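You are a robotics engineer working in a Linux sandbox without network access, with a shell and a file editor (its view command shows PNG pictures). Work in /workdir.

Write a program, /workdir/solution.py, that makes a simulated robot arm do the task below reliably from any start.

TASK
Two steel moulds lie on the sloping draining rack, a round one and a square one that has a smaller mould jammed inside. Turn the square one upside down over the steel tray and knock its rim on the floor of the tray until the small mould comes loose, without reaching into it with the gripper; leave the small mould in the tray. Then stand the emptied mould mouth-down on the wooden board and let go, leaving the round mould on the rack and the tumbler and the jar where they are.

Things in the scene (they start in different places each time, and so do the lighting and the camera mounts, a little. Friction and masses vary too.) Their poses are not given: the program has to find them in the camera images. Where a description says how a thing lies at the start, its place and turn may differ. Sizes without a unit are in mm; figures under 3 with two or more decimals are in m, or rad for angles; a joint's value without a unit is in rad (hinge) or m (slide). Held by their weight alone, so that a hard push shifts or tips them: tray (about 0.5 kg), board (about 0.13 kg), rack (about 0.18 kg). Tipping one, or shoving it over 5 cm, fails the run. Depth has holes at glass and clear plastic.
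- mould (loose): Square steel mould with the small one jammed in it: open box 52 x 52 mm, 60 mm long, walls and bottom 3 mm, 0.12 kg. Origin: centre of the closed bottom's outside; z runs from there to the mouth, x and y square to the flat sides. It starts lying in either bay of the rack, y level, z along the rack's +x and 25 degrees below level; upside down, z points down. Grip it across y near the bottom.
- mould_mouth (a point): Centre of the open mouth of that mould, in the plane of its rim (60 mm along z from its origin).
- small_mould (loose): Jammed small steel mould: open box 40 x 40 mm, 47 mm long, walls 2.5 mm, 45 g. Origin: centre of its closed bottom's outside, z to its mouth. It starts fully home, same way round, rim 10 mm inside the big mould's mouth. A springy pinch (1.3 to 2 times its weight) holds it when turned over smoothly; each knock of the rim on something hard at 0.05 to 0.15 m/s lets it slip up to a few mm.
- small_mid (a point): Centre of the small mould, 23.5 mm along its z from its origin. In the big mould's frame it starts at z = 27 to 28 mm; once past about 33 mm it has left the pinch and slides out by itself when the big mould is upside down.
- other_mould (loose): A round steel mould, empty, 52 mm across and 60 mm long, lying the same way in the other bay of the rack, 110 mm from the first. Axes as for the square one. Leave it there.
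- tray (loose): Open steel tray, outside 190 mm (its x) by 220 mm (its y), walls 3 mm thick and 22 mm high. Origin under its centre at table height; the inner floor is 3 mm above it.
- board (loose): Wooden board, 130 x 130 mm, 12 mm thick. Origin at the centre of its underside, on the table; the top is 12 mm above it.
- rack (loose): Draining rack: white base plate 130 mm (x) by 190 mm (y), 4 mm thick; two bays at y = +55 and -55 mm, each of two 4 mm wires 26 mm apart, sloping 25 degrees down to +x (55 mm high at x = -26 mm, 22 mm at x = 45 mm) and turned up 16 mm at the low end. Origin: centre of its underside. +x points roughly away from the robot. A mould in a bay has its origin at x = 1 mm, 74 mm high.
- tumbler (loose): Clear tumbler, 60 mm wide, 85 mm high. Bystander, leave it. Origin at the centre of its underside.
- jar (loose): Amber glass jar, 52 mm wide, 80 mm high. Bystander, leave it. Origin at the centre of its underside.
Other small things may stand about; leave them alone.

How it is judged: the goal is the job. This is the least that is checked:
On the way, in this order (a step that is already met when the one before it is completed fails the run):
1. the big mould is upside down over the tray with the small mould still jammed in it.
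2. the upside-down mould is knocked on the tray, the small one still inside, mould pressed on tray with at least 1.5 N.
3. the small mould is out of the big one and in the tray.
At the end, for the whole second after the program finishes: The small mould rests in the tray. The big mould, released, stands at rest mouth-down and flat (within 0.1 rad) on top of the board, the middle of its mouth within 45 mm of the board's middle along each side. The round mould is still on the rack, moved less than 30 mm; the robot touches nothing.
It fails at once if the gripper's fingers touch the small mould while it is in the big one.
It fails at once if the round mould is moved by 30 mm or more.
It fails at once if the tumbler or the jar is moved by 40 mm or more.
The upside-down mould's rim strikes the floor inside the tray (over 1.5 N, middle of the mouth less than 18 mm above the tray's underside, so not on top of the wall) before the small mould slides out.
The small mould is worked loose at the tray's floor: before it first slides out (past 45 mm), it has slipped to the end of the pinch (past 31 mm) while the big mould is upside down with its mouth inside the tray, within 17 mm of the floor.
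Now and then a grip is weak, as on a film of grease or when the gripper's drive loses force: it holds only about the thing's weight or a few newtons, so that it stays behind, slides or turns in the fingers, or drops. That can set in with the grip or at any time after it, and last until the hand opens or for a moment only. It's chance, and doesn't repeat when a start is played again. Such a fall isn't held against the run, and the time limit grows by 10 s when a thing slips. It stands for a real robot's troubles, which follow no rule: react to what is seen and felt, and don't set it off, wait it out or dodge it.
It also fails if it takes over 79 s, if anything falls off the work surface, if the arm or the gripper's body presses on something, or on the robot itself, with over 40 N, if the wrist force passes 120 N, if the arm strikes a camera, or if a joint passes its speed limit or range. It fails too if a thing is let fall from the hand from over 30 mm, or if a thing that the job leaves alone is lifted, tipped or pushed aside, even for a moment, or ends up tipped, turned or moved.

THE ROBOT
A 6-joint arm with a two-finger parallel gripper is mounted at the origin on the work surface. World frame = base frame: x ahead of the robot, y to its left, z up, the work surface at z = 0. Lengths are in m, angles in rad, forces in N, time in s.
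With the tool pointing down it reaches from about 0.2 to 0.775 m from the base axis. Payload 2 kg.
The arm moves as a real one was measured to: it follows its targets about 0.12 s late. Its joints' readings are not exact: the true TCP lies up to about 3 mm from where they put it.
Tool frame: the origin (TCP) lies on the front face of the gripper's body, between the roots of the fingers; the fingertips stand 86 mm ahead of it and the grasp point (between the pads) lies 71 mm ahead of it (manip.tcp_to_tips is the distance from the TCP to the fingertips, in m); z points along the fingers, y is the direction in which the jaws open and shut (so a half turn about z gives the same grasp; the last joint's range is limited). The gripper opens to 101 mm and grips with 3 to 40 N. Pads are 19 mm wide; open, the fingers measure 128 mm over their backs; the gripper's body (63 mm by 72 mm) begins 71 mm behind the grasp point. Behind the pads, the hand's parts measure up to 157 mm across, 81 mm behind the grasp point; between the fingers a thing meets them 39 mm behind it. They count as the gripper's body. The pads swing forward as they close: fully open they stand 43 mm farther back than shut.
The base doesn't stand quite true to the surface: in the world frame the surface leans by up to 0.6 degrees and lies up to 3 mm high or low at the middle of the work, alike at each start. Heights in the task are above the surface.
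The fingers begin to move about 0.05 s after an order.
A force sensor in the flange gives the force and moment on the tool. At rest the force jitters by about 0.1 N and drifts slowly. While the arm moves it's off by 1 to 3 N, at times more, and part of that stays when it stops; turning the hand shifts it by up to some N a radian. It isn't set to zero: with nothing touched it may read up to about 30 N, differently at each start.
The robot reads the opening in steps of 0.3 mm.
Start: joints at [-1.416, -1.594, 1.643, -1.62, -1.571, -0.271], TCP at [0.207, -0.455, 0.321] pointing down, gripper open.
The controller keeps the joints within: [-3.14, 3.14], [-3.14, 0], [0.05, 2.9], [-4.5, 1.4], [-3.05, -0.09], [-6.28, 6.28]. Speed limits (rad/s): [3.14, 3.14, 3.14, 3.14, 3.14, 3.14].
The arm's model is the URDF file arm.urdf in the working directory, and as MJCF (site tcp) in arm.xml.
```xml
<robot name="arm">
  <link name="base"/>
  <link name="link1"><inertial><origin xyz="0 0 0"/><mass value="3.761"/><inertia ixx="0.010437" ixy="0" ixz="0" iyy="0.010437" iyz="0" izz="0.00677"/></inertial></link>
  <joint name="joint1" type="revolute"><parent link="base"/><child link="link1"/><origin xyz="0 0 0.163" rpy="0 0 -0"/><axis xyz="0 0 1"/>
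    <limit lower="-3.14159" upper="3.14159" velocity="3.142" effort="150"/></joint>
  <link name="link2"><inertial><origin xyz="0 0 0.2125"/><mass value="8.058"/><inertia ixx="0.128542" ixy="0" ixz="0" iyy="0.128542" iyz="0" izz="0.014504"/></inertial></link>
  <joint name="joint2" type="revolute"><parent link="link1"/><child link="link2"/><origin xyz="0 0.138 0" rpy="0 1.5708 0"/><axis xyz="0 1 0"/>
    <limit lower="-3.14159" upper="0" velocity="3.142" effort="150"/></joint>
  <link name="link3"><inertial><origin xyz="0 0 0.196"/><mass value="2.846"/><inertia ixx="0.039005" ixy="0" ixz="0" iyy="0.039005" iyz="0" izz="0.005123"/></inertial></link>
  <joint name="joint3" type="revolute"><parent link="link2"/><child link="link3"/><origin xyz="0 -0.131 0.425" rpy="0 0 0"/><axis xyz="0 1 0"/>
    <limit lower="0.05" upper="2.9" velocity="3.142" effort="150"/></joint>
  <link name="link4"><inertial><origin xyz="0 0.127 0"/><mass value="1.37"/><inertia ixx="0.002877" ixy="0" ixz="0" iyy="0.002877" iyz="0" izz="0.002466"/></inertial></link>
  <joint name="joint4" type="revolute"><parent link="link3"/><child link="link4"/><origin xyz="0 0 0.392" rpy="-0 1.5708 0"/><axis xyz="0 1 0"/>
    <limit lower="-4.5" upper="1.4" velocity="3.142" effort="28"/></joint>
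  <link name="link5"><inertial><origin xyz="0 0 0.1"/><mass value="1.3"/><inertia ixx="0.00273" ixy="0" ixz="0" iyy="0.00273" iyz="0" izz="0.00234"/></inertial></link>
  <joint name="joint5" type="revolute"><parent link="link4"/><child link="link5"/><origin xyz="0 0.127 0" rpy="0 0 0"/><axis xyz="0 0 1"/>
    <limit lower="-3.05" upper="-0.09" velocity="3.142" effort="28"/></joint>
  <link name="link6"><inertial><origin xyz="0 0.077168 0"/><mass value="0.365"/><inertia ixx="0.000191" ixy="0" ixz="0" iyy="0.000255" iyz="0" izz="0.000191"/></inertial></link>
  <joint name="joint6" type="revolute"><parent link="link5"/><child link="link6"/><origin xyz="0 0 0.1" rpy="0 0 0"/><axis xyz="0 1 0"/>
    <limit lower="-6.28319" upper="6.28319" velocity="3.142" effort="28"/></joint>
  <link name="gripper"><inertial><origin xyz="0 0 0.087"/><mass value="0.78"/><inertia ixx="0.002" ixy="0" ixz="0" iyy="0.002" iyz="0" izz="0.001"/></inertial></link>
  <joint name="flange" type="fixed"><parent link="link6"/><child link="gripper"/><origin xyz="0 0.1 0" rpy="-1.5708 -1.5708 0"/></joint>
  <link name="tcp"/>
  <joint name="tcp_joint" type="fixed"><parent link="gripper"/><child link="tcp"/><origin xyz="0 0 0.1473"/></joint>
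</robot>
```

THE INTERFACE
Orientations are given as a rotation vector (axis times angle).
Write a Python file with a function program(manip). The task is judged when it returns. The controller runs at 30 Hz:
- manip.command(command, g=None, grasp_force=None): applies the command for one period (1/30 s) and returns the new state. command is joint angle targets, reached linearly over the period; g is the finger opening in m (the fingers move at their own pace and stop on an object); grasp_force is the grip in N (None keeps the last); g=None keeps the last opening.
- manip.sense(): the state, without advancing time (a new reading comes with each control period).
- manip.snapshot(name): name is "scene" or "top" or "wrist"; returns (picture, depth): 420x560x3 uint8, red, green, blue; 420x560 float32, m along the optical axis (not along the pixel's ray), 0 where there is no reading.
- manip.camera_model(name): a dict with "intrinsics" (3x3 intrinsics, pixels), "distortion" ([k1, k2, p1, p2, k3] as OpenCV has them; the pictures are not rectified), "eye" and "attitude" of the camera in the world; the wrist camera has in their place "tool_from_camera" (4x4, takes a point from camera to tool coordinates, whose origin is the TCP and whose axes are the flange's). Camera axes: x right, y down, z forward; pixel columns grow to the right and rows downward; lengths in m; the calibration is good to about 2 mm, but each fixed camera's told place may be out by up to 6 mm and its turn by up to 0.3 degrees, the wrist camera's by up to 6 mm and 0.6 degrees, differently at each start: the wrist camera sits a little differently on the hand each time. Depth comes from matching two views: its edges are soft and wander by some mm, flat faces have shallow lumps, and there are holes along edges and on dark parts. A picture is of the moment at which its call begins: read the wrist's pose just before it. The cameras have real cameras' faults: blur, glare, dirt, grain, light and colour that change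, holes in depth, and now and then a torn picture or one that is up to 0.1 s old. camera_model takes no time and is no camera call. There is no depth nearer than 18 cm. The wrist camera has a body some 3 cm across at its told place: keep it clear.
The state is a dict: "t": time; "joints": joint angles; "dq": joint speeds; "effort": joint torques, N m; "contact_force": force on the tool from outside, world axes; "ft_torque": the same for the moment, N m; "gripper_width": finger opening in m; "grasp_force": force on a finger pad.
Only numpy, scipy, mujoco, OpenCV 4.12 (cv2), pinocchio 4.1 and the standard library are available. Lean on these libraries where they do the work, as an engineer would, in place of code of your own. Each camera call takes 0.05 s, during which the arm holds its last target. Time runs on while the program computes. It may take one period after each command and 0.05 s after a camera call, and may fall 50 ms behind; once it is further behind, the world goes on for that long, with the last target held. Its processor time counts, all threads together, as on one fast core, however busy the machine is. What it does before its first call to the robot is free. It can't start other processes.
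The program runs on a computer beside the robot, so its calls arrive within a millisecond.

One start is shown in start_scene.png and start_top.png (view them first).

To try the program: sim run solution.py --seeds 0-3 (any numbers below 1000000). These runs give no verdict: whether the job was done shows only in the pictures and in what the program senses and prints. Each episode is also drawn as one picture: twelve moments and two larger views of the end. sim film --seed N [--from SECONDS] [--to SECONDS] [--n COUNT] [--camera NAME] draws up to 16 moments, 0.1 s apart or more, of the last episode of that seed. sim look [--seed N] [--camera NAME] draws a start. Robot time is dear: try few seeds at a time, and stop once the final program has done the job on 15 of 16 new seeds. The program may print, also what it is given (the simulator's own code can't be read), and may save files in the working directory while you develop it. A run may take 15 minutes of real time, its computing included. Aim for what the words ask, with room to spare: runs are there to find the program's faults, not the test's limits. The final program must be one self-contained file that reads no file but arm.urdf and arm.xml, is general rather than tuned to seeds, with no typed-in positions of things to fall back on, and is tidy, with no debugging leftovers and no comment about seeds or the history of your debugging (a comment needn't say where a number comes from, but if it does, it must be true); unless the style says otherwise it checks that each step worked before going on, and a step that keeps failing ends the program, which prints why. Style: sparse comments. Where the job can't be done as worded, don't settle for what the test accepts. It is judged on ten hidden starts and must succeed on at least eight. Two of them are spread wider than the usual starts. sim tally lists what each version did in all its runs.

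```bash
cd /workdir; ls -la; cat arm.xml; sim --help; nproc
```

View /workdir/start_scene.png

View /workdir/start_top.png

```text
total 544
drwxr-xr-x  3 agent agent   4096 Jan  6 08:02 .
drwxr-xr-x 23 root  root    4096 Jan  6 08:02 ..
-rw-r--r--  1 agent agent   2854 Jan  1  1970 arm.urdf
-rw-r--r--  1 agent agent   1909 Jan  1  1970 arm.xml
drwxr-xr-x  2 agent agent   4096 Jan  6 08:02 pics
-rw-r--r--  1 agent agent 302641 Jan  1  1970 start_scene.png
-rw-r--r--  1 agent agent 230516 Jan  1  1970 start_top.png
<mujoco model="arm">
  <compiler angle="radian" eulerseq="XYZ"/>
  <worldbody>
    <body name="link1" pos="0 0 0.163" euler="0 0 -0">
      <joint name="joint1" axis="0 0 1" range="-3.14159 3.14159" armature="2.91"/>
      <inertial pos="0 0 0" mass="3.761" fullinertia="0.010437 0.010437 0.00677 0 0 0"/>
      <body name="link2" pos="0 0.138 0" euler="0 1.5708 0">
        <joint name="joint2" axis="0 1 0" range="-3.14159 0" armature="2.91"/>
        <inertial pos="0 0 0.2125" mass="8.058" fullinertia="0.128542 0.128542 0.014504 0 0 0"/>
        <body name="link3" pos="0 -0.131 0.425" euler="0 0 0">
          <joint name="joint3" axis="0 1 0" range="0.05 2.9" armature="2.58"/>
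          <inertial pos="0 0 0.196" mass="2.846" fullinertia="0.039005 0.039005 0.005123 0 0 0"/>
          <body name="link4" pos="0 0 0.392" euler="-0 1.5708 0">
            <joint name="joint4" axis="0 1 0" range="-4.5 1.4" armature="0.302"/>
            <inertial pos="0 0.127 0" mass="1.37" fullinertia="0.002877 0.002877 0.002466 0 0 0"/>
            <body name="link5" pos="0 0.127 0" euler="0 0 0">
              <joint name="joint5" axis="0 0 1" range="-3.05 -0.09" armature="0.297"/>
              <inertial pos="0 0 0.1" mass="1.3" fullinertia="0.00273 0.00273 0.00234 0 0 0"/>
              <body name="link6" pos="0 0 0.1" euler="0 0 0">
                <joint name="joint6" axis="0 1 0" range="-6.28319 6.28319" armature="0.292"/>
                <inertial pos="0 0.077168 0" mass="0.365" fullinertia="0.000191 0.000255 0.000191 0 0 0"/>
                <body name="gripper" pos="0 0.1 0" euler="-1.5708 -1.5708 0">
                  <inertial pos="0 0 0.087" mass="0.78" diaginertia="0.002 0.002 0.001"/>
                  <site name="tcp" pos="0 0 0.1473"/>
                </body>
              </body>
            </body>
          </body>
        </body>
      </body>
    </body>
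  </worldbody>
</mujoco>usage: sim [-h] {run,look,film,tally} ...

positional arguments:
  {run,look,film,tally}

options:
  -h, --help            show this help message and exit
4
```

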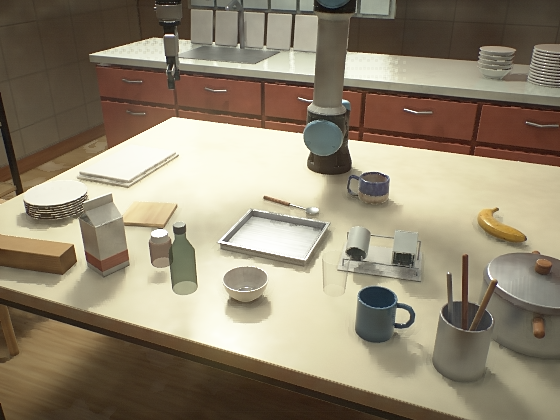

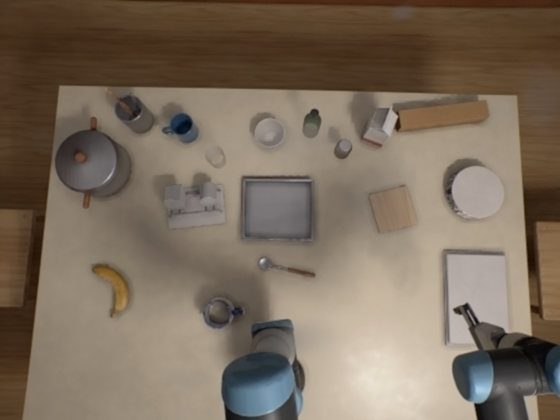

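```bash
cd /workdir; for c in run look film tally; do sim $c --help; done; for s in 1 2 3 4 5 6; do sim look --seed $s --camera top; done; ls pics; python -V; python -c "import matplotlib; print('mpl')"
```

```text
usage: sim run [-h] [--seeds SEEDS] [--film] program

positional arguments:
  program

options:
  -h, --help     show this help message and exit
  --seeds SEEDS
  --film
usage: sim look [-h] [--seed SEED] [--camera CAMERA]

options:
  -h, --help       show this help message and exit
  --seed SEED
  --camera CAMERA
usage: sim film [-h] [--seed SEED] [--from START] [--to STOP] [--n N]
                [--camera CAMERA]

options:
  -h, --help       show this help message and exit
  --seed SEED
  --from START
  --to STOP
  --n N
  --camera CAMERA
usage: sim tally [-h] [program]

positional arguments:
  program

options:
  -h, --help  show this help message and exit
picture: /workdir/pics/look_1.png
picture: /workdir/pics/look_2.png
picture: /workdir/pics/look_3.png
picture: /workdir/pics/look_4.png
picture: /workdir/pics/look_5.png
picture: /workdir/pics/look_6.png
look_1.png
look_2.png
look_3.png
look_4.png
look_5.png
look_6.png
Python 3.13.15
Traceback (most recent call last):
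  File "<string>", line 1, in <module>
    import matplotlib; print('mpl')
    ^^^^^^^^^^^^^^^^^
ModuleNotFoundError: No module named 'matplotlib'
```

```bash
cd /workdir; python -c "
import cv2,numpy as np
I=[cv2.imread(f'pics/look_{i}.png') for i in range(1,7)];print(I[0].shape)
cv2.imwrite('m.png',np.vstack([np.hstack(I[:3]),np.hstack(I[3:])]))"
```

View /workdir/m.png

```text
(420, 560, 3)
```

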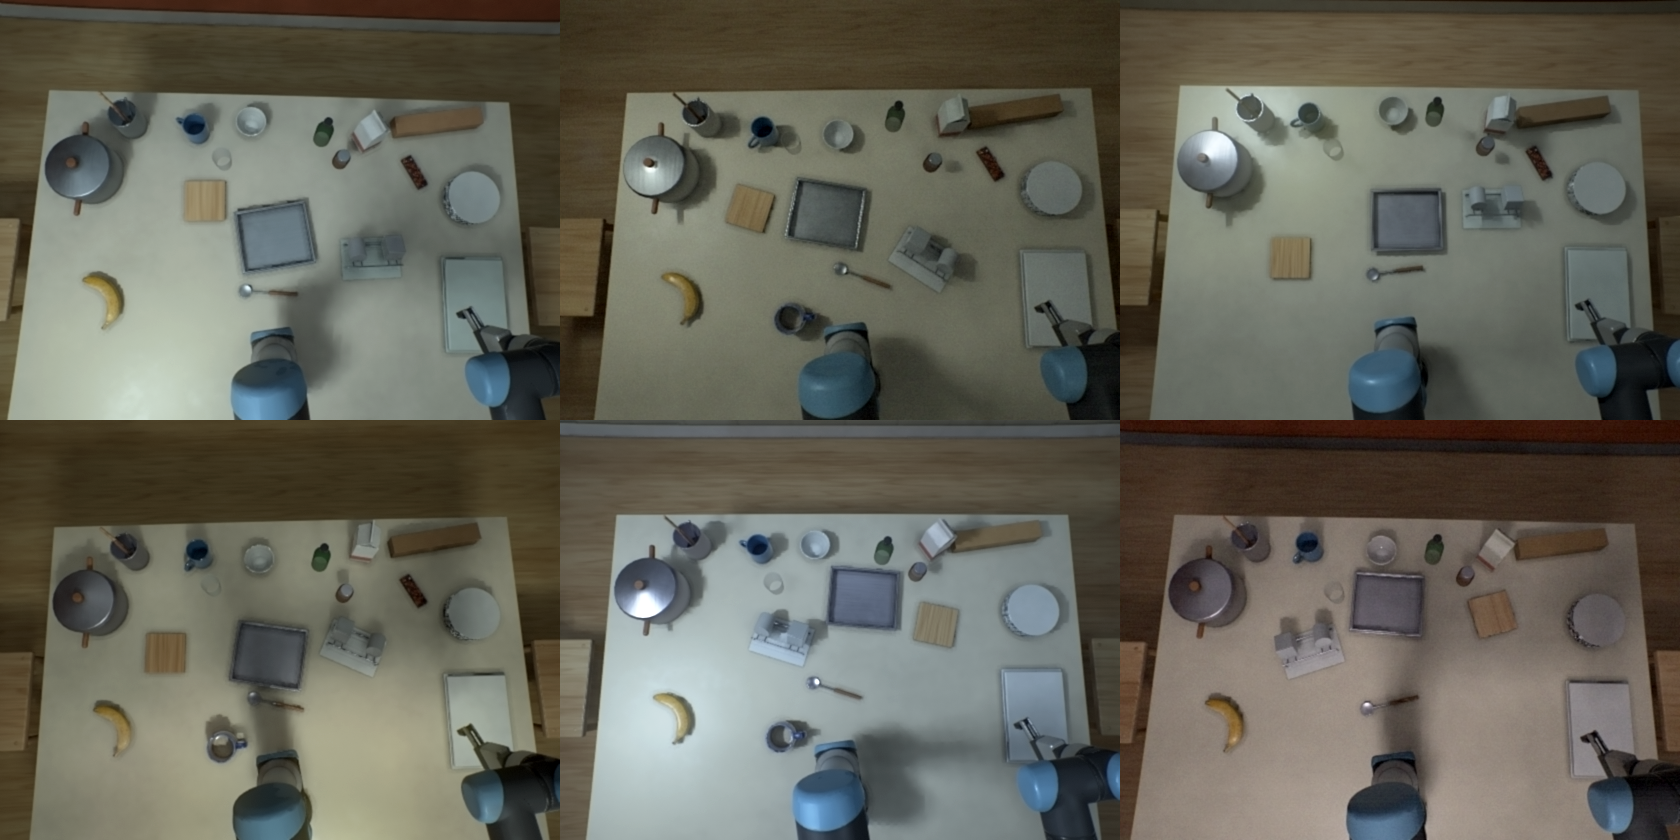

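```bash
cd /workdir; mkdir -p data; cat > probe.py <<'E'
import numpy as np, mujoco, pickle, time, os
from scipy.spatial.transform import Rotation as Rot
m=mujoco.MjModel.from_xml_path('arm.xml'); d=mujoco.MjData(m)
def fk(q):
    d.qpos[:]=q; mujoco.mj_kinematics(m,d); T=np.eye(4); T[:3,:3]=d.site_xmat[0].reshape(3,3); T[:3,3]=d.site_xpos[0]; return T
def ik(T,q):
    q=np.array(q,float); J=np.zeros((6,6))
    for i in range(100):
        C=fk(q); mujoco.mj_comPos(m,d); mujoco.mj_jacSite(m,d,J[:3],J[3:],0)
        e=np.r_[T[:3,3]-C[:3,3],Rot.from_matrix(T[:3,:3]@C[:3,:3].T).as_rotvec()]
        if np.linalg.norm(e)<1e-6: break
        dq=np.linalg.solve(J.T@J+1e-5*np.eye(6),J.T@e); q+=dq/max(1,np.abs(dq).max()/.3)
    return q
def program(manip):
    np.set_printoptions(precision=4,suppress=True)
    s=manip.sense(); print(s, manip.tcp_to_tips, [a for a in dir(manip) if a[0]!='_']); q=np.array(s['joints']); T0=fk(q); print(T0)
    out={'cams':{n:manip.camera_model(n) for n in('scene','top','wrist')},'shots':[],'log':[]}
    print(out['cams'])
    def shot(n):
        s=manip.sense(); out['shots'].append((n,fk(s['joints']),*manip.snapshot(n),s['gripper_width']))
    def cmd(q,g=None):
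        s=manip.command(q,g); out['log'].append((np.array(q),s))
    def go(q1,t):
        nonlocal q
        n=int(t*30)
        for i in range(1,n+1):
            u=i/n; cmd(q+(q1-q)*(10*u**3-15*u**4+6*u**5))
        q=q1
        for i in range(10): cmd(q)
    for n in('top','top','top','scene','scene','wrist'): shot(n)
    for y in(-.27,0,.27):
        T=T0.copy(); T[:3,:3]=Rot.from_euler('z',0).as_matrix()@T0[:3,:3]; T[:3,3]=[.45,y,.28]
        go(ik(T,q),1.8); shot('wrist'); print(q)
    for g in(.08,.052,.02,0):
        for i in range(25): cmd(q,g)
        shot('wrist'); shot('scene')
    for i in range(10):
        T[2,3]-=.1/30; q=ik(T,q); cmd(q)
    for i in range(15): cmd(q)
    pickle.dump(out,open(f'data/probe_{len(os.listdir("data"))}.pkl','wb'))
E
sim run probe.py --seeds 0; ls data pics
```

```text
seed 0: ran (12.72 s)
  peaks (forces smoothed over 0.04 s; joint_speed as a share of its limit): {'wrist_N': 0.78, 'joint_speed': 0.2}
  printed:
    {'t': 0.0, 'joints': array([-1.4163, -1.5939,  1.6434, -1.6203, -1.5708, -0.2713]), 'dq': array([ 0.0004, -0.0007, -0.0017, -0.0002, -0.0018,  0.0001]), 'effort': array([ -0.1152, -21.4504, -22.5117,  -2.4113,  -0.0159,   0.0043]), 'contact_force': array([ 3.106 ,  5.6599, -9.4607]), 'ft_torque': array([ 0.1817, -0.016 ,  0.0506]), 'grasp_force': 0.0, 'gripper_width': 0.10082} 0.0862 ['Unreachable', 'camera_model', 'command', 'sense', 'snapshot', 'tcp_to_tips']
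    [[ 0.4131 -0.9107 -0.      0.2065]
     [-0.9107 -0.4131  0.     -0.4553]
     [-0.     -0.     -1.      0.3212]
     [ 0.      0.      0.      1.    ]]
    {'scene': {'intrinsics': array([[539.5833,   0.    , 279.5   ],
           [  0.    , 539.5833, 209.5   ],
           [  0.    ,   0.    ,   1.    ]]), 'distortion': array([0., 0., 0., 0., 0.]), 'eye': array([1.6335, 0.4663, 0.6895]), 'attitude': array([-1.27  , -1.8942,  1.1444])}, 'top': {'intrinsics': array([[372.505,   0.   , 279.5  ],
           [  0.   , 372.505, 209.5  ],
           [  0.   ,   0.   ,   1.   ]]), 'distortion': array([-0.05,  0.06,  0.  ,  0.  ,  0.  ]), 'eye': array([0.3525, 0.022 , 1.2155]), 'attitude': array([-2.1504,  2.1268, -0.1713])}, 'wrist': {'intrinsics': array([[344.5312,   0.    , 282.4575],
           [  0.    , 344.05  , 211.1625],
           [  0.    ,   0.    ,   1.    ]]), 'distortion': array([-0.0551,  0.0614, -0.0003,  0.0012, -0.0211]), 'tool_from_camera': array([[ 0.0009, -0.9183, -0.3958,  0.089 ],
           [ 1.    ,  0.0007,  0.0008,  0.0081],
           [-0.0004, -0.3958,  0.9183, -0.0877],
           [ 0.    ,  0.    ,  0.    ,  1.    ]])}}
    [-0.7986 -1.5236  1.6778 -1.725  -1.5708  0.3464]
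    [-0.3024 -1.7084  1.8535 -1.7159 -1.5708  0.8426]
    [ 0.2822 -1.5236  1.6779 -1.7251 -1.5708  1.4272]
seed 0 drawn, picture: /workdir/pics/film_1_0.png
1 run
data:
probe_0.pkl

pics:
film_1_0.png
look_1.png
look_2.png
look_3.png
look_4.png
look_5.png
look_6.png
```

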